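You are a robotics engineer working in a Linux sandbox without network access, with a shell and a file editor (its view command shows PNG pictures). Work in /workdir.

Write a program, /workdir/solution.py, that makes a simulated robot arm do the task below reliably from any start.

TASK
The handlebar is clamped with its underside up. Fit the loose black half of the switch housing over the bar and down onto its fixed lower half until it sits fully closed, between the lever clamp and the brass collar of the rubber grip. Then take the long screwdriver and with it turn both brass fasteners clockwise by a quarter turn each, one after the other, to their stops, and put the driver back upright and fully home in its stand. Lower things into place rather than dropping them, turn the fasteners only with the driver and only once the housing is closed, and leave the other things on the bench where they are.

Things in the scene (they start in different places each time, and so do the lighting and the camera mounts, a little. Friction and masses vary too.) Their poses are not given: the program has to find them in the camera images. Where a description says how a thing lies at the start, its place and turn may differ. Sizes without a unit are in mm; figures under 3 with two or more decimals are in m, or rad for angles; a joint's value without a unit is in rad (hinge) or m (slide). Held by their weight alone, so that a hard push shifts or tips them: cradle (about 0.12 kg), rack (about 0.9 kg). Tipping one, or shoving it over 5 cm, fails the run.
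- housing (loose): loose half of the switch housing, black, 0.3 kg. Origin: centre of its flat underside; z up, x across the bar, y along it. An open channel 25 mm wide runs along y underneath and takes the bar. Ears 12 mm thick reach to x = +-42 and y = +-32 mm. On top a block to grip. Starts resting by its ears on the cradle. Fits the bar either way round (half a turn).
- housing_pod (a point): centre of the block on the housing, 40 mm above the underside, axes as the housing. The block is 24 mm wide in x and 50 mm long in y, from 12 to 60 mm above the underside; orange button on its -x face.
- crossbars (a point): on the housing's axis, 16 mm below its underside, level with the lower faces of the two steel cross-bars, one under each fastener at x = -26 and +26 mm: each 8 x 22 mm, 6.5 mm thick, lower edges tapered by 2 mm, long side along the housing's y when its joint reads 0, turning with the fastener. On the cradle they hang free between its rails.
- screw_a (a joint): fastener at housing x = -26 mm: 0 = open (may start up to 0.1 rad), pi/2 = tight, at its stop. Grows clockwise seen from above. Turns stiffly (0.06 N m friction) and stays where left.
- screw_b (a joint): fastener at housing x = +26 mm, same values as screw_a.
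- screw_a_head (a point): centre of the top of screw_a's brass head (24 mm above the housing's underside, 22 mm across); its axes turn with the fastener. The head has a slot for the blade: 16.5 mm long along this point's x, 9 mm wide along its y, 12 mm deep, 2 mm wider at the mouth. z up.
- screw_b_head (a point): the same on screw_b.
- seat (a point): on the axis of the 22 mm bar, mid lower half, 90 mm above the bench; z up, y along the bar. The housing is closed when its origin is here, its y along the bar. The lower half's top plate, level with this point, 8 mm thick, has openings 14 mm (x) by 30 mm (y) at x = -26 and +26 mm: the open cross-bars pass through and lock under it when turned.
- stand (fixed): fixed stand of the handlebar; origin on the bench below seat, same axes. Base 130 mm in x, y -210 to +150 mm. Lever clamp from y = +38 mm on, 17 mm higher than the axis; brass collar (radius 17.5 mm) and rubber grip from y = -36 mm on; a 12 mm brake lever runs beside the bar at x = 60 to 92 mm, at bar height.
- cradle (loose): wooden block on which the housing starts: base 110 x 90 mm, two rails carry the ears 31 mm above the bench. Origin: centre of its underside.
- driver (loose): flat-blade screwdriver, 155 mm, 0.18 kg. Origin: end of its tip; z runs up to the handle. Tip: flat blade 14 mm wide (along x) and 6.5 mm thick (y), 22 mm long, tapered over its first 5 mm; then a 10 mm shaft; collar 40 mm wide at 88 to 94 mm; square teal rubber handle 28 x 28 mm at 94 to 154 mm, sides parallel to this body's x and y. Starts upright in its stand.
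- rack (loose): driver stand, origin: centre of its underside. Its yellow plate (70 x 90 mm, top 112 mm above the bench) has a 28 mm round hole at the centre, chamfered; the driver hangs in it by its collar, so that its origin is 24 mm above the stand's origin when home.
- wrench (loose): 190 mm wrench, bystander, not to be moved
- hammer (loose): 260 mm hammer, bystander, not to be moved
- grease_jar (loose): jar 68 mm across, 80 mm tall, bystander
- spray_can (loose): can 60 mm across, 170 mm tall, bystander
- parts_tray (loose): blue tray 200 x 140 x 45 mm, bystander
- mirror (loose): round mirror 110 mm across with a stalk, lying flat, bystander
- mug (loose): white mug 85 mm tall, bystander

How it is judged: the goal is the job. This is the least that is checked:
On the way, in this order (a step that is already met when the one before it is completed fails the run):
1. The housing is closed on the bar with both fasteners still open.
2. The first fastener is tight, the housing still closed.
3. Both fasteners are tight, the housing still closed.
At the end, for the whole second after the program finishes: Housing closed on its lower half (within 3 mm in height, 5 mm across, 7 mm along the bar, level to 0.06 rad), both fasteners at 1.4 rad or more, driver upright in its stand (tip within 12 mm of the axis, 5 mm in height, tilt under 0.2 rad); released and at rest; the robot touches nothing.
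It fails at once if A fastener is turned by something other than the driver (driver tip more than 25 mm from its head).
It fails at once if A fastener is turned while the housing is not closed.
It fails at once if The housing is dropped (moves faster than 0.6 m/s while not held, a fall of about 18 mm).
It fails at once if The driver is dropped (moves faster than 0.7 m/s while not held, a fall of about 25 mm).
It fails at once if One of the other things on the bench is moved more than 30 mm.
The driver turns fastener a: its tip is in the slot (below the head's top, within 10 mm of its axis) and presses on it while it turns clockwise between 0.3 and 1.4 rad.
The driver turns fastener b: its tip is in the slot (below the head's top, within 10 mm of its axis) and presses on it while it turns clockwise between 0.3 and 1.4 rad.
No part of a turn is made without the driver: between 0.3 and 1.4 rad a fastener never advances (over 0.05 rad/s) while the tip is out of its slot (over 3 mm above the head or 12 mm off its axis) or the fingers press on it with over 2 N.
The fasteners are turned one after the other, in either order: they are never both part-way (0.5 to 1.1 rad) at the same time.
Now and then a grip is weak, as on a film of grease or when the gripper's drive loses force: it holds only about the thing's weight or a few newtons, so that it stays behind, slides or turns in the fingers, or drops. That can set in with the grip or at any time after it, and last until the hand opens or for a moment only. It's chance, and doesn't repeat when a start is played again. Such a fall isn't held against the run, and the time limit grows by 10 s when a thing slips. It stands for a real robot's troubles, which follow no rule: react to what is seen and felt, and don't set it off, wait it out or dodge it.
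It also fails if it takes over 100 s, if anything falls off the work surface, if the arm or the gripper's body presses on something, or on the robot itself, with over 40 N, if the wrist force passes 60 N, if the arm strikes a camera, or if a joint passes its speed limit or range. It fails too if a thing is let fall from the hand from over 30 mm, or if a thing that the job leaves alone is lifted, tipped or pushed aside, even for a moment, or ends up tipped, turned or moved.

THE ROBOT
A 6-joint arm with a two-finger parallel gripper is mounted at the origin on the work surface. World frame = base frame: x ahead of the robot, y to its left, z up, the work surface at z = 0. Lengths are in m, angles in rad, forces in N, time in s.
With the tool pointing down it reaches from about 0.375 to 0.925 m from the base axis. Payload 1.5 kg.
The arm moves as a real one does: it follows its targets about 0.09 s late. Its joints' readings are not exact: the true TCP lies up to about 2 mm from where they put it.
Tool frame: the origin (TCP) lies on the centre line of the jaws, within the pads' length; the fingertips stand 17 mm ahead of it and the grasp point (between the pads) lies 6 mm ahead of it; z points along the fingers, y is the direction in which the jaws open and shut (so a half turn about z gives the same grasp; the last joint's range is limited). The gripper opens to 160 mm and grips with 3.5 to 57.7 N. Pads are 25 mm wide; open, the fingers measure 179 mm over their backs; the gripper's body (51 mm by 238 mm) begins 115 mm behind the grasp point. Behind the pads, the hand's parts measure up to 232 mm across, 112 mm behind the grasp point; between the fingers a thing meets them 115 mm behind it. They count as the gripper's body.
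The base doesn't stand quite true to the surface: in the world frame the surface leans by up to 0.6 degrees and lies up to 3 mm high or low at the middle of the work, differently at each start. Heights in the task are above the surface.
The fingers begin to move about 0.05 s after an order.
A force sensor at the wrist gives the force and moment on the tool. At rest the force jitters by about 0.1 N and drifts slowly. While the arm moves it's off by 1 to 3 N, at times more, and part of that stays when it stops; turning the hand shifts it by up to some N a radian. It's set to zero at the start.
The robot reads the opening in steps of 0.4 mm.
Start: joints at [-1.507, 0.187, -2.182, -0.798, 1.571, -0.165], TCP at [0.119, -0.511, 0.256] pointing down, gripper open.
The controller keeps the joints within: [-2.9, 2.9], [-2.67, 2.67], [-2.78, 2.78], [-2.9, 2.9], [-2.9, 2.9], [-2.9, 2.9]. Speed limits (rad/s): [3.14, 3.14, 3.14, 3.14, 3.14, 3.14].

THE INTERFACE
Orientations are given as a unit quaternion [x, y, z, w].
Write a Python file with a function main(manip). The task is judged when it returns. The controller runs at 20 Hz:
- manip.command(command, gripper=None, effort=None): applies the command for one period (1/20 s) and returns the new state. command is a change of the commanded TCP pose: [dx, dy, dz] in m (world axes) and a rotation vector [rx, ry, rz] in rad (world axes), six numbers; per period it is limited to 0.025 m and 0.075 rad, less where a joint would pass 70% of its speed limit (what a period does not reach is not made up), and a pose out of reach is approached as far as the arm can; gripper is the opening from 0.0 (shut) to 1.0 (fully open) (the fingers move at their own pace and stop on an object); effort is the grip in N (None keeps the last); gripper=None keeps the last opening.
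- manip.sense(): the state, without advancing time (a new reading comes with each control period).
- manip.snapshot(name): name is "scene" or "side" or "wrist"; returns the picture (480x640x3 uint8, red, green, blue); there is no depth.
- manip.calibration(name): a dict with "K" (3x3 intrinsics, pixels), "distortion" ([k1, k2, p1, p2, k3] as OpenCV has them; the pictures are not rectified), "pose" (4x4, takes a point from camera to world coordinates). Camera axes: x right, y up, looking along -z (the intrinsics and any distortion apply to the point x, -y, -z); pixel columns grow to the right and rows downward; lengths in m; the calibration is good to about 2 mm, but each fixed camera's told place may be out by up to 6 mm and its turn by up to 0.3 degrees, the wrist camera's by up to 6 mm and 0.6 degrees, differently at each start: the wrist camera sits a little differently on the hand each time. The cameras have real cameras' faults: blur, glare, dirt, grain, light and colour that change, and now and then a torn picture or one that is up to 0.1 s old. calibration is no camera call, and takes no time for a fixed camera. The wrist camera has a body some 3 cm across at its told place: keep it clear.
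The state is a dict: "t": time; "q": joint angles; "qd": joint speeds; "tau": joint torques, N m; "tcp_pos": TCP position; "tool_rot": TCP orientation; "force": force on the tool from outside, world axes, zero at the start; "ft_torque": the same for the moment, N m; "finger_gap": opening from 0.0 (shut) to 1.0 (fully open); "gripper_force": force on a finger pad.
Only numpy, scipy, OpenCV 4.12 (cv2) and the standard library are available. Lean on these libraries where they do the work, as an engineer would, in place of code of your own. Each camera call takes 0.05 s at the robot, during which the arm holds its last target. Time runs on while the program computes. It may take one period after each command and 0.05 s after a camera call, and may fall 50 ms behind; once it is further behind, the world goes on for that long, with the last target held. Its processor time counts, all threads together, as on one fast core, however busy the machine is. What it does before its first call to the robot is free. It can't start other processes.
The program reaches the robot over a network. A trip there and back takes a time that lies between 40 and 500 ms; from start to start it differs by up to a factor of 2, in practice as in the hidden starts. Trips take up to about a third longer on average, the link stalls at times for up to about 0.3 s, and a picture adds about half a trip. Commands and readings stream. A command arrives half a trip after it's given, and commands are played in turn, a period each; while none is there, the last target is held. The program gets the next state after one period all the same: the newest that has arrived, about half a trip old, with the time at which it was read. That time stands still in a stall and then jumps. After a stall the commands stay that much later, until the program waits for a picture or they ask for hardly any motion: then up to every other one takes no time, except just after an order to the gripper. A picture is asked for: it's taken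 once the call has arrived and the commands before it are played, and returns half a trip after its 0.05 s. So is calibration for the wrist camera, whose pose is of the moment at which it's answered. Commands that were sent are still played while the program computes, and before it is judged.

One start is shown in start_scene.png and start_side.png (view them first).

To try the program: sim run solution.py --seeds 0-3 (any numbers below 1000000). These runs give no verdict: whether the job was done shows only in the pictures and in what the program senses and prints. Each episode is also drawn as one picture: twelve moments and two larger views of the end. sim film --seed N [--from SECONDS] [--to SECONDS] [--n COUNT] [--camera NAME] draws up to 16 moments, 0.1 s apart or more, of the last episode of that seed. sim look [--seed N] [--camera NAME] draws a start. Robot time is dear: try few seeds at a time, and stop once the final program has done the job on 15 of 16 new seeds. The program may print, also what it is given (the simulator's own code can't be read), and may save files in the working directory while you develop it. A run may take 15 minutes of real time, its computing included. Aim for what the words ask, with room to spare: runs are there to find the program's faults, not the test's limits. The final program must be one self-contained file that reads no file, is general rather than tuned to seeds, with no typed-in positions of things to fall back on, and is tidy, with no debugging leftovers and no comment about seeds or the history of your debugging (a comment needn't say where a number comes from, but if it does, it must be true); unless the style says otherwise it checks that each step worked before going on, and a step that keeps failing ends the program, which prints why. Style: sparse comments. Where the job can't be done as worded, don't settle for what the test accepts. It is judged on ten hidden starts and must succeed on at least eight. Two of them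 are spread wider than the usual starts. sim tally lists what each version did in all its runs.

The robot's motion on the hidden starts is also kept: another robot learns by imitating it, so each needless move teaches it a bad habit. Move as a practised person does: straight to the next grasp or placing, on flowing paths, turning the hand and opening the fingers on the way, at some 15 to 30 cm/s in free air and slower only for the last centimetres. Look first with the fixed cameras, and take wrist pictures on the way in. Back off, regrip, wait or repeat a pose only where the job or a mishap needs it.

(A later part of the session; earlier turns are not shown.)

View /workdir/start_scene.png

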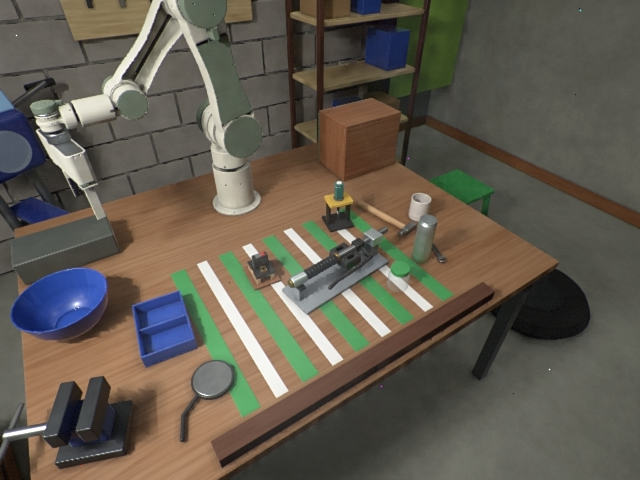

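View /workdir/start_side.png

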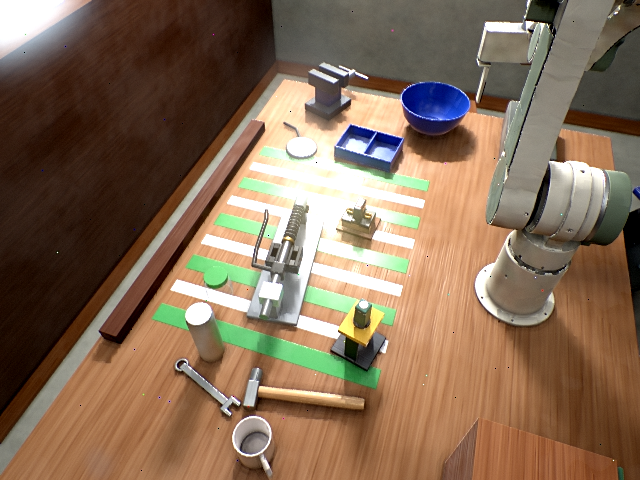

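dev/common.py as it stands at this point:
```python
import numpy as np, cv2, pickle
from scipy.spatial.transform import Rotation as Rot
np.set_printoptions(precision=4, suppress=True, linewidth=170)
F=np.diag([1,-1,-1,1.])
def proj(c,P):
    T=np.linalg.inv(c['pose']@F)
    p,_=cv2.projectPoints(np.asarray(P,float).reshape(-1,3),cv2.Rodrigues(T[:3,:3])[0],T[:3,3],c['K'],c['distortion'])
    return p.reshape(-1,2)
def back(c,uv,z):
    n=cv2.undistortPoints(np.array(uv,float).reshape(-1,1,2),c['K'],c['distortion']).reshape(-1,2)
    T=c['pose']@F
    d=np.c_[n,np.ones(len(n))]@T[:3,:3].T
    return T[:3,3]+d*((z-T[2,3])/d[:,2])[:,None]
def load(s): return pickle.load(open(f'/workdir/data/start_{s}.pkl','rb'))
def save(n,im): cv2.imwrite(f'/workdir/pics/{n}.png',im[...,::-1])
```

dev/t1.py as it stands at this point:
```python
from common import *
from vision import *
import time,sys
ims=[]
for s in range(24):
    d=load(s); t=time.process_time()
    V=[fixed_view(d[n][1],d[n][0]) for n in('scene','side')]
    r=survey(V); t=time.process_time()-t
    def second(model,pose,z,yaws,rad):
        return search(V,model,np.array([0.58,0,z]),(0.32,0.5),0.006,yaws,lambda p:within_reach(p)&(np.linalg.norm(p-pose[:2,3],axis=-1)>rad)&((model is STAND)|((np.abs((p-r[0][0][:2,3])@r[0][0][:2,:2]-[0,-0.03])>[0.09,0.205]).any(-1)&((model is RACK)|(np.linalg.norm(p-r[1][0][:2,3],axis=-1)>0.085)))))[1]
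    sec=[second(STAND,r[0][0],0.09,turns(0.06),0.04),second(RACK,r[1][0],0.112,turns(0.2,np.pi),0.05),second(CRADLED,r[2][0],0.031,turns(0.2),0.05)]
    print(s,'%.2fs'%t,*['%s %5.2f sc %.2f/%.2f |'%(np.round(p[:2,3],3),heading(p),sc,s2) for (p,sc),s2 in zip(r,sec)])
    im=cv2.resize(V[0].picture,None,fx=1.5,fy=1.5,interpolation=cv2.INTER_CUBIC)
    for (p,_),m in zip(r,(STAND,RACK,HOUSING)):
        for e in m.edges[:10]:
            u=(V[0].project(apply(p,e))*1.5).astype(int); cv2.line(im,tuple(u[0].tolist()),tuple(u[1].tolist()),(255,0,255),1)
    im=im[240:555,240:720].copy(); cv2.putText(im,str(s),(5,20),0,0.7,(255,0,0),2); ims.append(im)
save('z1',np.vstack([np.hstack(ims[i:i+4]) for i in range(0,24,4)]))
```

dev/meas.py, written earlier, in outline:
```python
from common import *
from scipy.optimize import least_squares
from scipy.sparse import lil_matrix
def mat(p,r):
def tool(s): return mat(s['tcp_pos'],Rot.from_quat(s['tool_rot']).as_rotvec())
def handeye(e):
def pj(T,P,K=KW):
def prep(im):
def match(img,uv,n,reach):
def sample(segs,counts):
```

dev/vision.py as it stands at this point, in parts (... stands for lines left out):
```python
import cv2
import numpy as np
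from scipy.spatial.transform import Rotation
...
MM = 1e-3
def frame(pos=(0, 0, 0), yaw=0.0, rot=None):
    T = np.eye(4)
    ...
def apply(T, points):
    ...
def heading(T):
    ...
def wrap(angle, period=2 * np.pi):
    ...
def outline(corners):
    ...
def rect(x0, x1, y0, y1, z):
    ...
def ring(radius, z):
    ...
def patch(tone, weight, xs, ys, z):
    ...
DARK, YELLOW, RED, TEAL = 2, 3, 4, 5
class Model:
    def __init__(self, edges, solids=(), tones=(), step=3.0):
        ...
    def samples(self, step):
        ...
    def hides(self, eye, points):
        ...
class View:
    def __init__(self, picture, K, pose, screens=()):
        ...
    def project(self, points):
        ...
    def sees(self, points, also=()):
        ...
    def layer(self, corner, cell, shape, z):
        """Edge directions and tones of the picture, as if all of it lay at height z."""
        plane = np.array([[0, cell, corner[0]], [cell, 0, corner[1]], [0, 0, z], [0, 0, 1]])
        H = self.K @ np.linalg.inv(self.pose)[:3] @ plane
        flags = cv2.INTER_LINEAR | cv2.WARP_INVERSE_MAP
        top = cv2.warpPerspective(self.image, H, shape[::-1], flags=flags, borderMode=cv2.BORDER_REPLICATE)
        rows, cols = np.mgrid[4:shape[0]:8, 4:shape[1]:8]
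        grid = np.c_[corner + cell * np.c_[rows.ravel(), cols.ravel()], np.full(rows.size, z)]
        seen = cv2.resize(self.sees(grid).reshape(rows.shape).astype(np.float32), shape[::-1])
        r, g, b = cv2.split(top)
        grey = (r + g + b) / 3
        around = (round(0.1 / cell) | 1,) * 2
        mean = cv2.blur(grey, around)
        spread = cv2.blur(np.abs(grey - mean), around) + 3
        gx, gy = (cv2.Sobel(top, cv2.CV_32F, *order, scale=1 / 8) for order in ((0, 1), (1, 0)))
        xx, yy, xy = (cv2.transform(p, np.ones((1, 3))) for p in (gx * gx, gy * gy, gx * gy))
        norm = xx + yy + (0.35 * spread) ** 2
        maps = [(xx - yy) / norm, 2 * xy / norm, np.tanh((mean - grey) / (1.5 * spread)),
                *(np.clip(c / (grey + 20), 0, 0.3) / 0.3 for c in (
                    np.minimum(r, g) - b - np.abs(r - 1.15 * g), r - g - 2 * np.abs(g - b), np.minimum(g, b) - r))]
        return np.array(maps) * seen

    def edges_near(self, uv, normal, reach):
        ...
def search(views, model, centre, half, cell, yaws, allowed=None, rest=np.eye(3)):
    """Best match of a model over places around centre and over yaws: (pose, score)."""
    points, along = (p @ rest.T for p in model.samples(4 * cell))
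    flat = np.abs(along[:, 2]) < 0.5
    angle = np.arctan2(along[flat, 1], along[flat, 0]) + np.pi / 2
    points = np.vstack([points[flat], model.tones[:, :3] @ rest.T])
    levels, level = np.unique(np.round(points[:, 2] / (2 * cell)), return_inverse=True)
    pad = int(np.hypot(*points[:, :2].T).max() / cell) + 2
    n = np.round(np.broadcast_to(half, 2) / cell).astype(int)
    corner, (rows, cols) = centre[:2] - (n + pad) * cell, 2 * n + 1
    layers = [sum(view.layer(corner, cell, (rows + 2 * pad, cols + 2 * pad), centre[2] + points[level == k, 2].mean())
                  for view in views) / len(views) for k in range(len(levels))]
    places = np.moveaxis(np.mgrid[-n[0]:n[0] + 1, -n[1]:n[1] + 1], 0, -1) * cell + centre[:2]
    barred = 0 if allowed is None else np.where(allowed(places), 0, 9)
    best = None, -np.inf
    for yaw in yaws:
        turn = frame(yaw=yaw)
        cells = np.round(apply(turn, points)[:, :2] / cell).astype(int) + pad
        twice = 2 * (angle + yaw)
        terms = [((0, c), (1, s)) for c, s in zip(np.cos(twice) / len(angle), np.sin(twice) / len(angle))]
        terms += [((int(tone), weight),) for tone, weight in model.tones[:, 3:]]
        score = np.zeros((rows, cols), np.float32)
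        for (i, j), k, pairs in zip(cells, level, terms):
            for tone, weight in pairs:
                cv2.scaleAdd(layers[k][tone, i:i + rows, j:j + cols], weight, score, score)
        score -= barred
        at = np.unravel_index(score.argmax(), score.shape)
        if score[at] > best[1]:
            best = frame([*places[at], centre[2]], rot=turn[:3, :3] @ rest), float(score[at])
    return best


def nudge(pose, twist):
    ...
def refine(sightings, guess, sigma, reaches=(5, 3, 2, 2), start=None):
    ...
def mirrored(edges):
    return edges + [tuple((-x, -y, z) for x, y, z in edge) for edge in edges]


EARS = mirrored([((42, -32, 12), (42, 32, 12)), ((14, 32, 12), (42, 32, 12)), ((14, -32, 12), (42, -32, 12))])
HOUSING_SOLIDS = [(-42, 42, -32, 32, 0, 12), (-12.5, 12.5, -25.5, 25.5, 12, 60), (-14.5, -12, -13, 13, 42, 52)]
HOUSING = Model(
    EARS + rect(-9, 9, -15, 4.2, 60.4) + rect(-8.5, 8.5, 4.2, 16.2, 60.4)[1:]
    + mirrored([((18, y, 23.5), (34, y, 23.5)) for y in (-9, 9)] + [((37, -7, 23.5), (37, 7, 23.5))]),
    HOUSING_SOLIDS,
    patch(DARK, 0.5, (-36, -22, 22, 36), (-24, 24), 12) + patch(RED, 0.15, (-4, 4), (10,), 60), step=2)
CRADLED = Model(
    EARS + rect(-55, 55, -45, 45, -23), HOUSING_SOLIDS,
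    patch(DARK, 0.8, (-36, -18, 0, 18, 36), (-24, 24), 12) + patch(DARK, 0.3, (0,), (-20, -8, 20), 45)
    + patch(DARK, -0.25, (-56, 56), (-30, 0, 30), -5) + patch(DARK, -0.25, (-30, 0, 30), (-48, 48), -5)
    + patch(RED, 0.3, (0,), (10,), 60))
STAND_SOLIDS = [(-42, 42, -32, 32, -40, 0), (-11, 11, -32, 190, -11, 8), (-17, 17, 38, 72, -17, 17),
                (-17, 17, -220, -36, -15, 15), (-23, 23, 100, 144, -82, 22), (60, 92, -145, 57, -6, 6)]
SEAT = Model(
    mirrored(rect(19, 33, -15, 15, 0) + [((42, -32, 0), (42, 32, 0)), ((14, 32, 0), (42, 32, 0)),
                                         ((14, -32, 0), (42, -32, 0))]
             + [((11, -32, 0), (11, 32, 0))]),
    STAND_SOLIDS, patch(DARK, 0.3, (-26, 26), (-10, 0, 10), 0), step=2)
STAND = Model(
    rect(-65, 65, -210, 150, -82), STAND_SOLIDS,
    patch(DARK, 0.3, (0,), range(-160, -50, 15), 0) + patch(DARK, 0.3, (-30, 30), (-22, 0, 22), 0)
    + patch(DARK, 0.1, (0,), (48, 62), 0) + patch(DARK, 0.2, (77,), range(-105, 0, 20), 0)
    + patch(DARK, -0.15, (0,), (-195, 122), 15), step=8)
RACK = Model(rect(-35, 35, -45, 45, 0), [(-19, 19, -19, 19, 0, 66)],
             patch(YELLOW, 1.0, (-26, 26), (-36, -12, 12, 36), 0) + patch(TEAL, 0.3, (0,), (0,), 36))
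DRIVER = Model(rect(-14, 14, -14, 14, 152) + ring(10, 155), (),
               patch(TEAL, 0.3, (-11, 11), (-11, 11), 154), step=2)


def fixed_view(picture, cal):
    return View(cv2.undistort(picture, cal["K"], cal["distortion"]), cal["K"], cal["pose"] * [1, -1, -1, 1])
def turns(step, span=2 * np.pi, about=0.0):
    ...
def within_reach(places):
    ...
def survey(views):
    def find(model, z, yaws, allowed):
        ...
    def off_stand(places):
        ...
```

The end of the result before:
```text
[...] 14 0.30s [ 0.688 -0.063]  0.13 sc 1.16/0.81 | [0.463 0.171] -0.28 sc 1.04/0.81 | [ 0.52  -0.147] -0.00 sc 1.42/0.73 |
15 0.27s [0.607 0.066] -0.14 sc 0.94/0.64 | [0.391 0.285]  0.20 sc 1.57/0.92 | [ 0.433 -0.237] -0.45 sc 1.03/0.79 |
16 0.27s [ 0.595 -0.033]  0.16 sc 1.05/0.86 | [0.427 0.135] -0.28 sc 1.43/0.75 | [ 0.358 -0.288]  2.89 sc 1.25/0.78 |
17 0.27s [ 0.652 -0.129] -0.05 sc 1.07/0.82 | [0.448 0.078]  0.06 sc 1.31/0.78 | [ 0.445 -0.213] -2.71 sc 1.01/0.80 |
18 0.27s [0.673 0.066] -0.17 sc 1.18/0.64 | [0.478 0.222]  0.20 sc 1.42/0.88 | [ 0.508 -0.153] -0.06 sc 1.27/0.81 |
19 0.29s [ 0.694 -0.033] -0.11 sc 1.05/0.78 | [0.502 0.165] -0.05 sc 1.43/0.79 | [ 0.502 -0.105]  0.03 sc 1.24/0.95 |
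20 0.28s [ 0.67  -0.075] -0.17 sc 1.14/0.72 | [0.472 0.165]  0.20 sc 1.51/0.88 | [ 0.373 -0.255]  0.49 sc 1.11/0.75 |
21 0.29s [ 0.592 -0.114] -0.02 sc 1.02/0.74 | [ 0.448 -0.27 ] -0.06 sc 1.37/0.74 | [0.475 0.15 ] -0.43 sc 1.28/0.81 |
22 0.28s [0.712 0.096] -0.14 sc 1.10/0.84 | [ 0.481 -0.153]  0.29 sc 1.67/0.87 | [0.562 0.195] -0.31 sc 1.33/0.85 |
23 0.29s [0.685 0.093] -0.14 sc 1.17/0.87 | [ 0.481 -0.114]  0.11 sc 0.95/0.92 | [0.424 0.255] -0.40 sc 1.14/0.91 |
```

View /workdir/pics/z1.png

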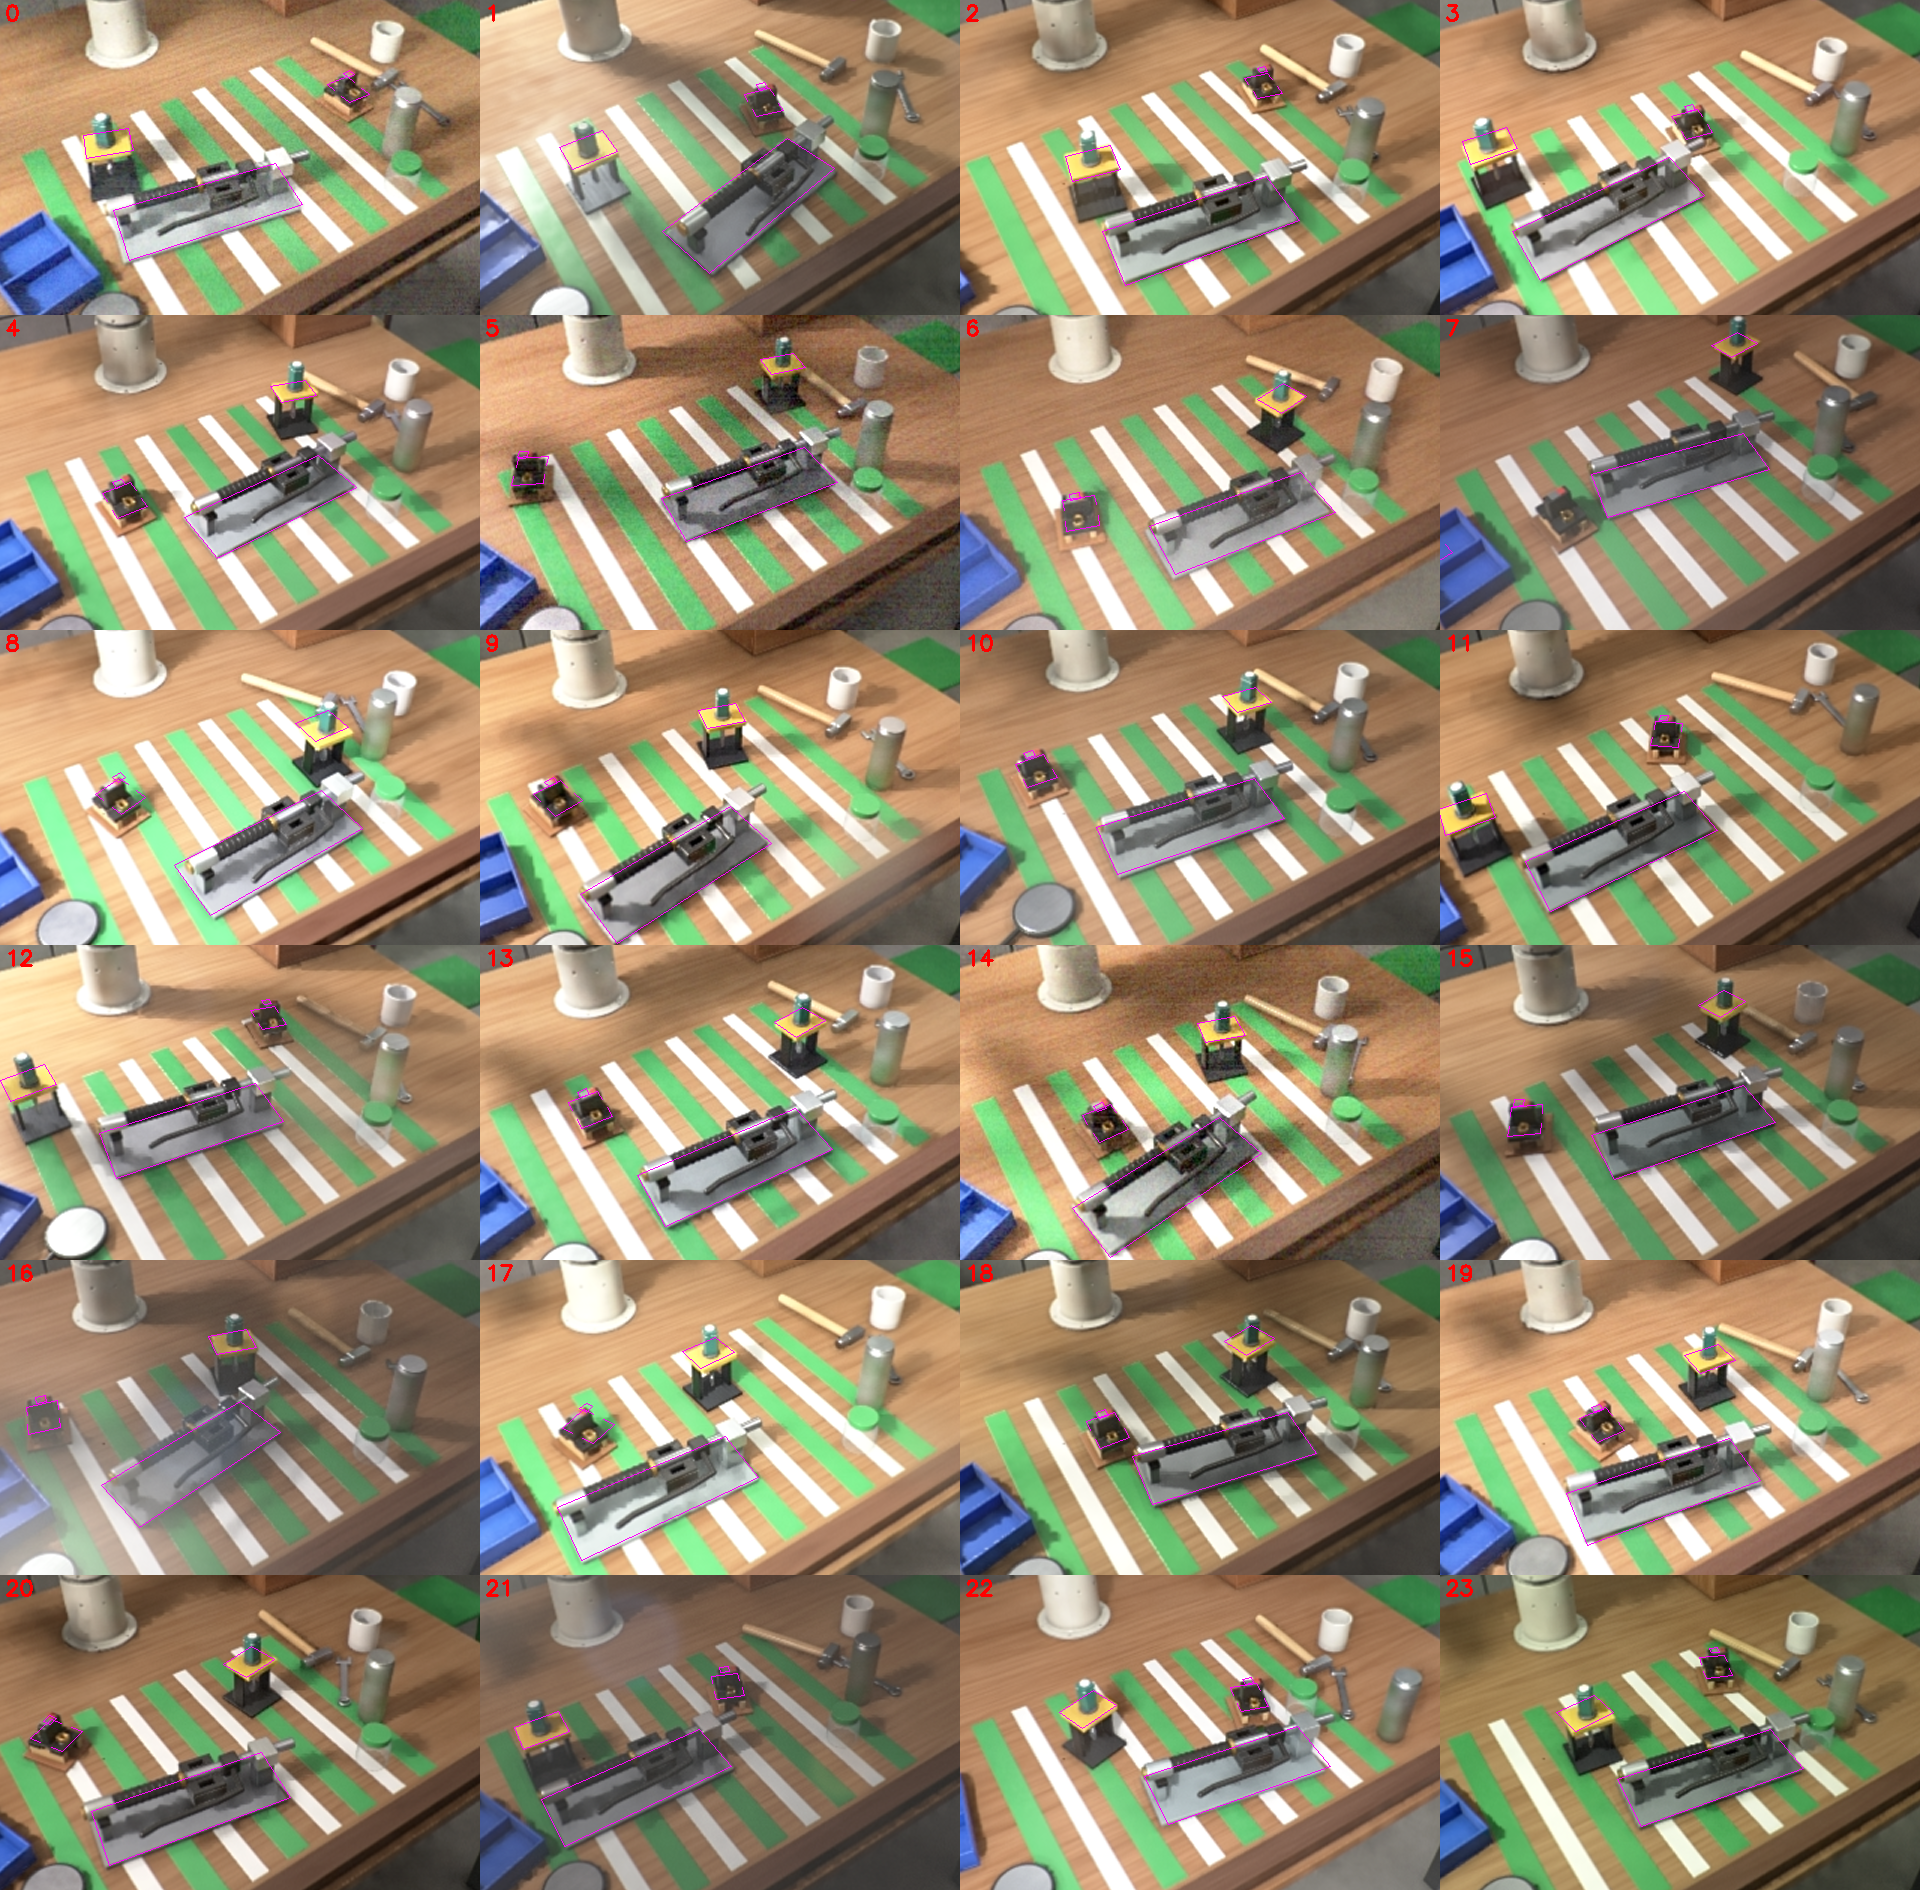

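```bash
cd /workdir/dev; cat > t2.py <<'E'
from common import *
from vision import *
rows=[]
for s in (7,8,23,12,0,16):
    d=load(s); V=[fixed_view(d[n][1],d[n][0]) for n in('scene','side')]
    row=[]
    for v in V:
        L=v.layer(np.array([0.25,-0.55]),0.004,(140,260),0.05)
        plane = np.array([[0, .004, .25], [.004, 0, -.55], [0, 0, 0.05], [0, 0, 1]])
        top=cv2.warpPerspective(v.picture,v.K@np.linalg.inv(v.pose)[:3]@plane,(260,140),flags=cv2.INTER_LINEAR|cv2.WARP_INVERSE_MAP)
        row.append(np.hstack([top,np.dstack([(L[2]*127+128)]*3).astype(np.uint8),(np.dstack([L[4],L[3],L[5]])*255).astype(np.uint8)]))
    rows.append(np.hstack(row))
save('z1',cv2.resize(np.vstack(rows),None,fx=1.28,fy=1.28))
E
python3 t2.py
```

View /workdir/pics/z1.png

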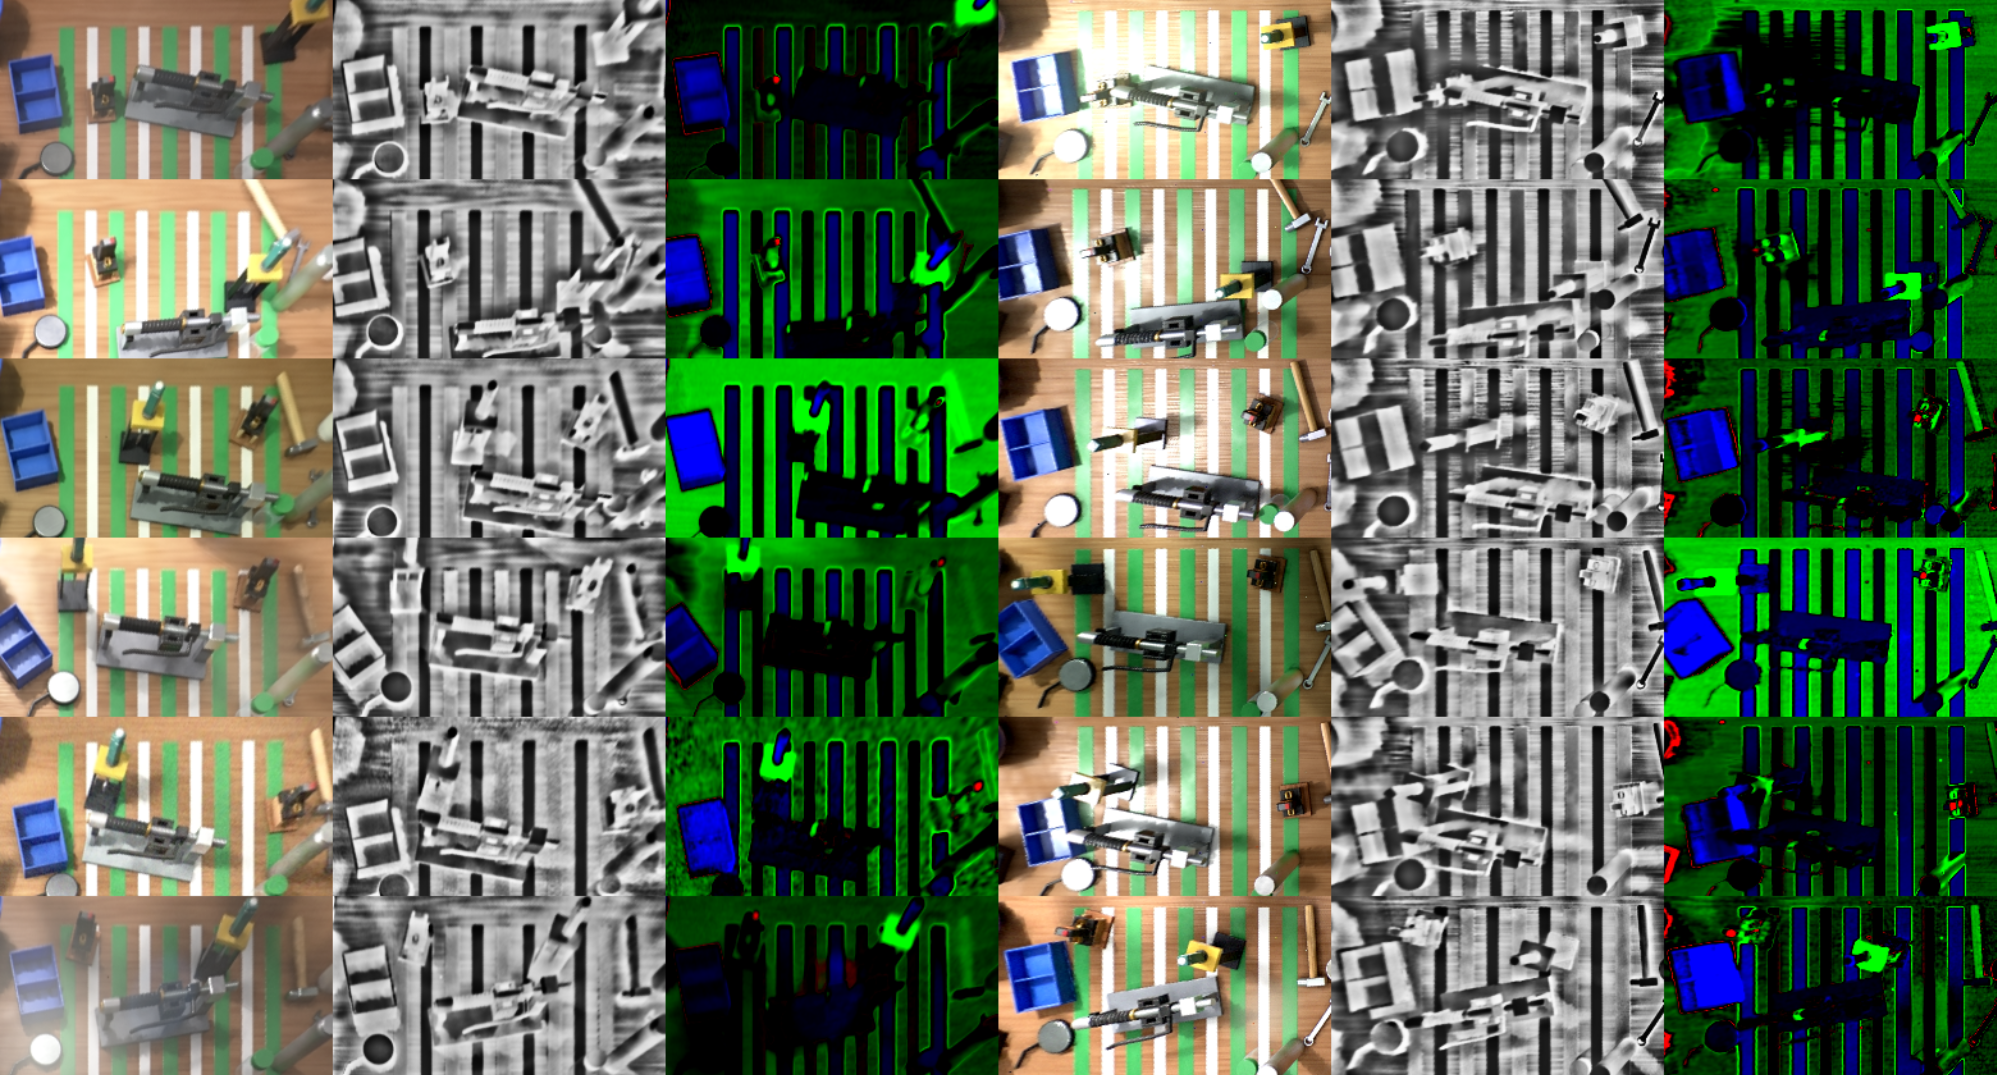

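```bash
cd /workdir/dev; python3 - <<'E'
s=open('vision.py').read()
a=s.index("        r, g, b = cv2.split(top)"); b=s.index("        return np.array(maps) * seen")
s=s[:a]+'''        r, g, b = cv2.split(top)
        light = np.maximum(np.maximum(r, g), b)
        around = (round(0.15 / cell) | 1,) * 2
        mean = cv2.blur(light, around)
        spread = cv2.blur(np.abs(light - mean), around) + 0.05 * mean + 2
        gx, gy = (cv2.Sobel(top, cv2.CV_32F, *order, scale=1 / 8) for order in ((0, 1), (1, 0)))
        xx, yy, xy = (cv2.transform(p, np.ones((1, 3))) for p in (gx * gx, gy * gy, gx * gy))
        norm = xx + yy + (0.3 * spread) ** 2
        maps = [(xx - yy) / norm, 2 * xy / norm, np.tanh((mean - light) / (2 * spread))]
        for hue in (np.minimum(r, g) - b, r - g - 2 * np.maximum(g - b, 0), np.minimum(g, b) - r):
            hue = hue / (mean + 10)
            maps.append(np.clip((hue - np.maximum(cv2.blur(hue, around), -0.05)) / 0.2, 0, 1))
'''+s[b:]
a=s.index("    layers = [sum("); b=s.index("    places = np.moveaxis")
s=s[:a]+'''    heights = [centre[2] + points[level == k, 2].mean() for k in range(len(levels))]
    stacks = [[view.layer(corner, cell, (rows + 2 * pad, cols + 2 * pad), z) for z in heights] for view in views]
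'''+s[b:]
a=s.index("        score = np.zeros((rows, cols), np.float32)"); b=s.index("        score -= barred")
s=s[:a]+'''        score = np.zeros((rows, cols), np.float32)
        for layers in stacks:
            match = np.zeros_like(score)
            for (i, j), k, pairs in zip(cells, level, terms):
                for tone, weight in pairs:
                    cv2.scaleAdd(layers[k][tone, i:i + rows, j:j + cols], weight, match, match)
            score += (match + cv2.dilate(match, None)) / (2 * len(views))
'''+s[b:]
s=s.replace('''    + patch(RED, 0.3, (0,), (10,), 60))''','''    + patch(RED, 0.4, (0,), (10,), 60) + patch(TEAL, -0.5, (-36, 0, 36), (-24, 24), 12))''')
s=s.replace('''patch(YELLOW, 1.0, (-26, 26), (-36, -12, 12, 36), 0) + patch(TEAL, 0.3, (0,), (0,), 36))''','''patch(YELLOW, 1.0, (-26, 26), (-36, -12, 12, 36), 0) + patch(TEAL, 0.3, (0,), (0,), 36)
             + patch(DARK, 0.3, (-30, 30), (-35, 0, 35), -104))''')
open('vision.py','w').write(s)
E
OMP_NUM_THREADS=1 OPENBLAS_NUM_THREADS=1 python3 t1.py
```

```text
0 0.47s [ 0.64  -0.063] -0.17 sc 1.04/0.85 | [ 0.46  -0.219] -0.28 sc 1.26/0.91 | [0.514 0.363]  0.18 sc 1.21/0.76 |
1 0.48s [0.706 0.054]  0.19 sc 1.02/0.72 | [ 0.502 -0.219] -0.00 sc 1.66/0.89 | [0.517 0.192] -0.28 sc 1.29/0.61 |
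2 0.44s [0.706 0.006] -0.14 sc 1.04/0.88 | [ 0.529 -0.165] -0.23 sc 1.51/0.93 | [0.439 0.321] -0.23 sc 1.45/0.70 |
3 0.45s [ 0.601 -0.117]  0.04 sc 1.06/0.69 | [ 0.403 -0.306] -0.03 sc 1.15/0.87 | [0.496 0.111] -0.14 sc 1.24/0.71 |
4 0.45s [0.619 0.105]  0.07 sc 1.08/0.62 | [0.415 0.258] -0.20 sc 1.50/0.91 | [ 0.49  -0.207]  0.03 sc 1.39/0.67 |
5 0.41s [0.631 0.108] -0.08 sc 1.01/0.59 | [0.388 0.327] -0.23 sc 1.73/0.98 | [ 0.364 -0.309] -0.40 sc 1.48/0.68 |
6 0.41s [0.706 0.087] -0.05 sc 0.86/0.71 | [0.517 0.279]  0.23 sc 1.67/0.93 | [ 0.553 -0.231] -0.31 sc 1.27/0.63 |
7 0.39s [0.562 0.072] -0.23 sc 0.98/0.63 | [0.352 0.345]  0.12 sc 1.67/0.90 | [ 0.544 -0.222]  0.12 sc 0.87/0.72 |
8 0.39s [0.718 0.033]  0.10 sc 0.91/0.81 | [0.571 0.231]  0.12 sc 1.66/0.96 | [ 0.481 -0.219]  0.26 sc 1.06/0.72 |
9 0.44s [ 0.667 -0.069]  0.10 sc 1.01/0.61 | [0.421 0.156] -0.23 sc 1.63/0.97 | [ 0.4   -0.243]  0.18 sc 1.17/0.64 |
10 0.43s [0.652 0.009] -0.11 sc 1.01/0.63 | [0.463 0.234] -0.00 sc 1.72/0.91 | [ 0.382 -0.249] -0.00 sc 1.19/0.58 |
11 0.42s [ 0.637 -0.105] -0.02 sc 1.03/0.61 | [ 0.478 -0.363] -0.00 sc 1.55/1.02 | [0.43  0.105] -0.71 sc 1.30/0.64 |
12 0.43s [ 0.574 -0.027] -0.11 sc 1.06/0.60 | [ 0.382 -0.321]  0.03 sc 1.52/1.05 | [0.367 0.267] -0.22 sc 1.35/0.54 |
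13 0.43s [0.703 0.024] -0.08 sc 1.03/0.82 | [0.517 0.288]  0.06 sc 1.67/0.95 | [ 0.442 -0.192] -0.06 sc 1.38/0.56 |
14 0.43s [ 0.685 -0.063]  0.16 sc 1.01/0.78 | [0.463 0.171] -0.26 sc 1.42/0.90 | [ 0.52  -0.147]  0.03 sc 1.47/0.63 |
15 0.43s [0.601 0.069] -0.20 sc 0.89/0.62 | [0.391 0.285]  0.20 sc 1.66/1.01 | [ 0.43  -0.237] -0.45 sc 1.23/0.64 |
16 0.45s [ 0.595 -0.033]  0.16 sc 0.95/0.81 | [0.427 0.135] -0.28 sc 1.54/0.86 | [ 0.361 -0.291] -0.23 sc 1.27/0.54 |
17 0.46s [ 0.652 -0.129] -0.05 sc 1.00/0.80 | [0.451 0.081]  0.03 sc 1.50/0.92 | [ 0.451 -0.228]  0.20 sc 1.19/0.66 |
18 0.40s [0.673 0.066] -0.17 sc 1.03/0.60 | [0.481 0.222]  0.17 sc 1.71/0.95 | [ 0.508 -0.153] -0.06 sc 1.29/0.67 |
19 0.47s [ 0.697 -0.033] -0.11 sc 1.03/0.73 | [0.502 0.165] -0.05 sc 1.48/0.89 | [ 0.502 -0.105]  0.03 sc 1.36/0.62 |
20 0.45s [ 0.67  -0.075] -0.17 sc 1.10/0.74 | [0.469 0.174]  0.17 sc 1.62/0.94 | [ 0.379 -0.258]  0.58 sc 1.16/0.78 |
21 0.41s [ 0.595 -0.114] -0.02 sc 0.93/0.70 | [ 0.448 -0.27 ] -0.06 sc 1.67/0.90 | [0.475 0.15 ] -0.43 sc 1.30/0.76 |
22 0.45s [0.712 0.093] -0.14 sc 0.99/0.78 | [ 0.481 -0.153]  0.29 sc 1.78/1.07 | [0.565 0.198] -0.34 sc 1.43/0.68 |
23 0.45s [0.685 0.084] -0.11 sc 1.07/0.78 | [ 0.487 -0.114] -0.12 sc 1.11/0.95 | [0.424 0.255] -0.40 sc 1.28/0.63 |
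```

```bash
cd /workdir/dev; cat >> vision.py <<'E'


def agreement(view, model, poses, blur=1.0):
    """How well the picture's edges run along the model's, for each of several nearby poses."""
    gx, gy = (cv2.Sobel(view.image, cv2.CV_32F, *order, scale=1 / 8) for order in ((1, 0), (0, 1)))
    xx, yy, xy = (cv2.transform(p, np.ones((1, 3))) for p in (gx * gx, gy * gy, gx * gy))
    maps = cv2.GaussianBlur(np.dstack([xx - yy, 2 * xy]) / (xx + yy + 30)[..., None], (0, 0), blur)
    poses = np.array(poses)
    points = model.points @ poses[:, :3, :3].transpose(0, 2, 1) + poses[:, None, :3, 3]
    seen = view.sees(points[len(poses) // 2], [(model, poses[len(poses) // 2])])
    points = points[:, seen]
    ahead = points + 1e-4 * model.along[seen] @ poses[:, :3, :3].transpose(0, 2, 1)
    uv, to = (view.project(p.reshape(-1, 3)).reshape(len(poses), -1, 2) for p in (points, ahead))
    twice = 2 * np.arctan2(to[..., 1] - uv[..., 1], to[..., 0] - uv[..., 0])
    found = cv2.remap(maps, uv.astype(np.float32), None, cv2.INTER_LINEAR)
    return -(found[..., 0] * np.cos(twice) + found[..., 1] * np.sin(twice)).mean(1)
E
cat > fing2.py <<'E'
from meas import *
import vision as vs
pics,log=pickle.load(open('/workdir/data/explore.pkl','rb'))
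q=pickle.load(open('ba2.pkl','rb')); e9=np.array([q[k] for k in 'ex ey ez erx ery erz'.split()])
p=dict(px=11.2,pxR=11.2,pt=2.74,ptR=2.74,pz0=-48.9,fx=11.84,fo=9.42,fo2=11.4,foR=9.42,fo2R=11.4,fz=20,inL=-0.25,inR=0.22,inL2=-0.25,inR2=0.97,bx=25.5,bz=-119,pxn=11.54,pxnR=11.54,k1=0)
p0=dict(p)
def segs(p,g):
    S=[]
    for s,R in((-1,''),(1,'R')):
        i=g+(p['inL'] if s<0 else p['inR']); i2=g+(p['inL2'] if s<0 else p['inR2']); o=g+p['pt'+R]
        S+=[((10,s*i,17),(-10,s*i,17)),((-p['px'+R],s*i2,13),(-p['px'+R],s*i2,-42)),((10,s*o,p['pz0']),(-10,s*o,p['pz0'])),
            ((p['pxn'+R],s*o,13),(p['pxn'+R],s*o,-42)),((p['fx'],s*(g+p['fo'+R]),14),(p['fx'],s*(g+p['fo2'+R]),-75)),
            ((p['fx'],s*(g+4.5),p['fz']),(p['fx'],s*(g+8.5),p['fz']))]
    S.append(((p['bx'],-35,p['bz']),(p['bx'],35,p['bz'])))
    return S
cnt=[10,14,10,14,20,3]*2+[30]
V=[(prep(im),s['finger_gap']*80,im,9) for n,im,s in pics]+[(prep(load(s)['wrist'][1]),80,load(s)['wrist'][1],s) for s in range(24)]
E_={}
grid=np.array([g for g in np.mgrid[-7:7.1:1,-7:7.1:1,-6:6.1:2].reshape(3,-1).T])
for im,g,raw,s in V[-24:]:
    v=vs.View(raw,KW,X0); m=vs.Model(segs(p,80)[:-1])
    a=vs.agreement(v,m,[vs.frame(-t*1e-3) for t in grid],1.5); E_[s]=np.r_[grid[a.argmax()],0,0,0]; 
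E_[9]=e9.copy(); E_[9][5]=-1
def pts(p,g,e):
    T=np.linalg.inv(handeye(e)); P,D=sample(segs(p,g),cnt); return pj(T,P),pj(T,P+1e-4*D)
geo=[k for k in p if k!='k1']
def run(free,reach,breach):
    obs=[]
    for im,g,_,s in V:
        uv,u2=pts(p,g,E_[s]); t=u2-uv; t/=np.linalg.norm(t,axis=1)[:,None]; nn=np.c_[-t[:,1],t[:,0]]
        off,w,sg=match(im,uv,nn,reach); off[-30:],w[-30:],_=match(im,uv[-30:],nn[-30:],breach); w[:-30]*=uv[:-30,1]<uv[-15,1]-5
        if g<70 and breach>8: w[-30:]=0
        if g>=70 and s==9: w*=0.5
        obs.append((uv+off[:,None]*nn,nn,w))
    nf=len(free); N=sum(cnt)
    def res(x):
        q=dict(p);q.update(zip(free,x)); e=x[nf:].reshape(24,6)
        r=np.concatenate([((pts(q,v[1],e[v[3]])[0]-o[0])*o[1]).sum(1)*o[2] for v,o in zip(V,obs)])
        f=max(0.5,reach/5); r=np.sign(r)*f*np.sqrt(np.log1p((r/f)**2))
        return np.r_[r,(x[:nf]-[p0[k] for k in free])/2,(e/[3,3,3,4,4,4]).ravel(),(e[9]-e9)/[.1,.1,1,.3,.3,100]]
    x0=np.r_[[p[k] for k in free],np.concatenate([E_[s] for s in range(24)])]
    sp=lil_matrix((len(res(x0)),len(x0)),dtype=int); sp[:,:nf]=1
    for i,v in enumerate(V): sp[i*N:(i+1)*N,nf+6*v[3]:nf+6*v[3]+6]=1
    o=len(V)*N+nf
    for i in range(144): sp[o+i,nf+i]=1
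    sp[-6:,nf+54:nf+60]=1
    from scipy.optimize._numdiff import approx_derivative
    x=x0
    for it in range(6):
        J=approx_derivative(res,x,method='2-point',abs_step=1e-4,sparsity=sp).toarray(); x=x-0.8*np.linalg.lstsq(J,res(x),rcond=None)[0]
    p.update(zip(free,x))
    for s in range(24): E_[s]=x[nf+6*s:nf+6*s+6]
    return res(x)[:len(V)*N].reshape(len(V),N)
run([],5,25)
for reach,b in ((5,15),(4,6),(3,3),(2,2),(2,2)): R=run(geo,reach,b)
print({k:round(float(v),2) for k,v in p.items()}, np.median(np.abs(R[R!=0])))
c=np.r_[0,np.cumsum(cnt)]
for v,rr in zip(V,R): print(v[3],round(v[1]),np.array([np.median(rr[a:b]) for a,b in zip(c[:-1],c[1:])]).round(1),E_[v[3]].round(1),np.linalg.norm(E_[v[3]].reshape(2,3),axis=1).round(1))
print(np.mean(list(E_.values()),0),np.std(list(E_.values()),0))
pickle.dump((p,E_),open('fing2.pkl','wb'))
E
time OMP_NUM_THREADS=1 python3 fing2.py
```

```text
{'px': 11.13, 'pxR': 11.44, 'pt': 3.08, 'ptR': 2.32, 'pz0': -49.52, 'fx': 12.42, 'fo': 9.5, 'fo2': 11.48, 'foR': 8.59, 'fo2R': 10.47, 'fz': 17.91, 'inL': 0.32, 'inR': 0.0, 'inL2': 0.31, 'inR2': 0.37, 'bx': 25.38, 'bz': -118.24, 'pxn': 11.69, 'pxnR': 11.54, 'k1': 0.0} 0.12214944761768792
9 80 [ 0.1  0.  -0.1  0.  -0.  -0.1  0.2 -0.1  0.  -0.3  0.  -0.  -0.1] [ 2.3 -2.9  3.7  1.  -7.3 -0.3] [5.2 7.3]
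9 48 [ 0.1  0.1 -0.1 -0.1  0.  -0.2 -0.3  0.1  0.   0.7  0.1 -0.   0.1] [ 2.3 -2.9  3.7  1.  -7.3 -0.3] [5.2 7.3]
9 48 [ 0.   0.  -0.1 -0.   0.1  0.  -0.1 -0.   0.   0.7  0.1 -0.1  0.1] [ 2.3 -2.9  3.7  1.  -7.3 -0.3] [5.2 7.3]
9 32 [ 0.2  0.  -0.2 -0.2  0.2 -0.1 -0.3  0.  -0.2 -0.2 -0.6 -0.3 -0.2] [ 2.3 -2.9  3.7  1.  -7.3 -0.3] [5.2 7.3]
9 24 [ 0.2 -0.1 -0.3 -0.3 -0.2  0.2 -0.3  0.3 -0.   0.2 -0.2 -0.2  0. ] [ 2.3 -2.9  3.7  1.  -7.3 -0.3] [5.2 7.3]
9 80 [-0.  -0.  -0.   0.1  0.1  0.   0.  -0.1  0.1  0.2  0.  -0.3  0. ] [ 2.3 -2.9  3.7  1.  -7.3 -0.3] [5.2 7.3]
9 80 [-0.  -0.1 -0.   0.1  0.1  0.  -0.1  0.1  0.1  0.2  0.  -0.1 -0. ] [ 2.3 -2.9  3.7  1.  -7.3 -0.3] [5.2 7.3]
9 80 [ 0.1  0.  -0.  -0.2  0.   0.   0.1 -0.   0.   0.  -0.1 -0.2 -0. ] [ 2.3 -2.9  3.7  1.  -7.3 -0.3] [5.2 7.3]
9 64 [-0.  -0.2 -0.3 -0.1  0.   0.1 -0.1  0.2 -0.   0.  -0.  -0.4  0.2] [ 2.3 -2.9  3.7  1.  -7.3 -0.3] [5.2 7.3]
9 64 [ 0.2  0.  -0.1  0.1 -0.  -0.3  0.  -0.2  0.1 -0.3  0.1 -0.   0.1] [ 2.3 -2.9  3.7  1.  -7.3 -0.3] [5.2 7.3]
9 64 [ 0.1 -0.1 -0.1  0.1 -0.  -0.3 -0.2 -0.   0.1 -0.4  0.3 -0.   0.1] [ 2.3 -2.9  3.7  1.  -7.3 -0.3] [5.2 7.3]
9 40 [ 0.1 -0.  -0.1  0.2  0.  -0.1 -0.3  0.1 -0.1 -0.2  0.5 -0.4  0. ] [ 2.3 -2.9  3.7  1.  -7.3 -0.3] [5.2 7.3]
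9 40 [ 0.  -0.1 -0.   0.2  0.1  0.1 -0.1  0.2 -0.1 -0.1  0.4 -0.4 -0. ] [ 2.3 -2.9  3.7  1.  -7.3 -0.3] [5.2 7.3]
9 14 [ 0.3  0.1  0.1  0.3 -0.2  0.2 -0.6 -0.7 -0.2  0.2 -0.1 -0.3 -0.1] [ 2.3 -2.9  3.7  1.  -7.3 -0.3] [5.2 7.3]
9 80 [ 0.1 -0.1 -0.   0.   0.   0.   0.1 -0.1  0.1  0.2 -0.2 -0.2 -0.1] [ 2.3 -2.9  3.7  1.  -7.3 -0.3] [5.2 7.3]
9 80 [ 0.1 -0.  -0.1 -0.1  0.1  0.   0.   0.   0.   0.2  0.  -0.2 -0. ] [ 2.3 -2.9  3.7  1.  -7.3 -0.3] [5.2 7.3]
0 80 [-0.3  0.2  0.1  0.6 -0.5 -0.6 -0.2 -0.1  0.1 -0.5  0.4  0.6  0. ] [ 4.  -3.1  3.1 -6.7  2.6  2.6] [5.9 7.7]
1 80 [-0.1 -0.2 -0.   0.   0.1 -0.  -0.2  0.2 -0.   0.5 -0.3 -0.3 -0. ] [ 3.4  3.1  2.4 -3.2  2.3  1.8] [5.1 4.4]
2 80 [ 0.1  0.1 -0.1  0.2 -0.2 -0.4 -0.1 -0.2  0.   0.1  0.   0.  -0. ] [ 5.5 -1.3  0.8  3.5 -0.3 -5.1] [5.7 6.1]
3 80 [-0.1  0.1 -0.  -0.2  0.  -0.3 -0.2  0.   0.   0.1 -0.1 -0.3  0. ] [ 0.7 -1.3  4.3 -4.4  1.8 -0.1] [4.5 4.8]
4 80 [ 0.   0.1 -0.  -0.6  0.   0.  -0.2 -0.1 -0.   0.2  0.  -0.   0. ] [-0.4 -0.7 -2.7 -2.7  0.7  4.6] [2.9 5.3]
5 80 [-0.2 -0.3  0.2  0.1  0.  -0.  -0.1  0.2 -0.  -0.8  0.  -0.2 -0.1] [-2.5 -2.1 -0.3  1.2 -4.  -4.8] [3.3 6.4]
6 80 [-0.2  0.2  0.   0.7 -0.1 -0.1  0.2  0.1 -0.   0.1 -0.1  0.   0. ] [ 1.3 -2.7  6.  -3.1  2.1  1.3] [6.7 4. ]
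7 80 [ 0.1  0.1 -0.1 -0.1  0.   0.  -0.  -0.  -0.1  0.1  0.  -0.2  0. ] [ 0.8  1.2  2.8 -0.1  4.5  4.1] [3.2 6.1]
8 80 [ 0.   0.4 -0.  -0.8 -0.  -0.3  0.2 -0.2  0.   0.   0.   0.1  0. ] [ 2.5  1.4  2.9  3.2  0.6 -6.9] [4.1 7.6]
9 80 [-0.  -0.  -0.1 -0.  -0.  -0.1  0.  -0.   0.1  0.3  0.  -0.  -0.3] [ 2.3 -2.9  3.7  1.  -7.3 -0.3] [5.2 7.3]
10 80 [-0.1  0.1  0.1 -0.8  0.  -0.1  0.2 -0.1 -0.   0.1 -0.   0.  -0. ] [ 4.6  2.6 -1.2 -5.5 -1.3  1.7] [5.4 5.9]
11 80 [ 0.1  0.  -0.1  0.2 -0.1 -0.4  0.3 -0.1 -0.   0.1  0.  -0.  -0. ] [ 5.6 -1.7 -0.6  6.   1.2 -2.2] [5.9 6.5]
12 80 [-0.2 -0.2  0.1  0.   0.   0.  -0.1  0.3  0.1 -0.5  0.   0.   0. ] [-0.6 -0.8  5.5 -4.   1.3 -2.9] [5.6 5.1]
13 80 [ 0.  -0.1  0.1 -0.   0.  -0.3 -0.   0.1  0.  -0.3  0.  -0.1 -0.1] [ 2.5 -3.1  4.9  4.5 -7.1 -2.1] [6.3 8.6]
14 80 [-0.2 -0.   0.2  0.   0.  -0.2 -0.2  0.1  0.1 -0.6  0.1 -0.  -0. ] [ 4.3 -2.5  2.9 -3.6 -3.2 -0.9] [5.7 4.9]
15 80 [-0.2 -0.2  0.1  0.   0.   0.  -0.   0.2  0.1 -0.7  0.  -0.1  0. ] [-0.5  4.3  5.  -3.4  8.3 -1.5] [6.6 9.1]
16 80 [-0.1 -0.2  0.1  0.1  0.  -0.3 -0.   0.  -0.  -0.7  0.2 -0.  -0. ] [ 4.5  0.6  4.7  2.4  0.6 -2.2] [6.6 3.3]
17 80 [-0.  -0.1  0.1  0.7 -0.1 -0.   0.1 -0.1 -0.   0.2 -0.1 -0.3  0. ] [-1.8  0.1  6.   2.  -2.1 -7.5] [6.2 8. ]
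18 80 [-0.  -0.1  0.1  0.   0.  -0.2 -0.1  0.   0.2 -0.6  0.1 -0.2  0.1] [ 5.  -1.9  5.7 -0.5 -0.9 -5.5] [7.8 5.6]
19 80 [ 0.2  0.1  0.1 -0.4 -0.  -0.4 -0.3 -0.1  0.   0.2 -0.2 -0.1 -0. ] [ 3.6  2.   2.3 -0.8 -7.4 -7.6] [ 4.7 10.6]
20 80 [ 0.   0.1  0.  -0.4  0.  -0.1 -0.2 -0.1  0.1  0.2 -0.1 -0.1  0. ] [ 0.5 -1.3  3.9 -4.3  4.5  0.9] [4.1 6.3]
21 80 [ 0.1 -0.   0.  -0.8  0.  -0.   0.2 -0.  -0.1  0.1 -0.1 -0.1 -0. ] [-0.1 -0.6  3.7  2.4 -4.  -0.3] [3.7 4.7]
22 80 [ 0.  -0.   0.   0.7 -0.2 -0.1  0.2  0.1 -0.2  0.3 -0.2 -0.1  0. ] [ 4.  -1.2  0.1 -0.4 -6.   3.7] [4.2 7. ]
23 80 [-0.1  0.2  0.1 -0.7  0.  -0.2  0.3 -0.   0.  -0.3  0.   0.1  0. ] [ 2.2 -1.4  6.3  1.5  4.  -5.6] [6.8 7.1]
[ 2.1467 -0.5623  2.9982 -0.6319 -0.3771 -1.4497] [2.3077 2.019  2.4465 3.3568 4.0244 3.6096]

real	0m22.829s
user	0m21.132s
sys	0m0.867s
```

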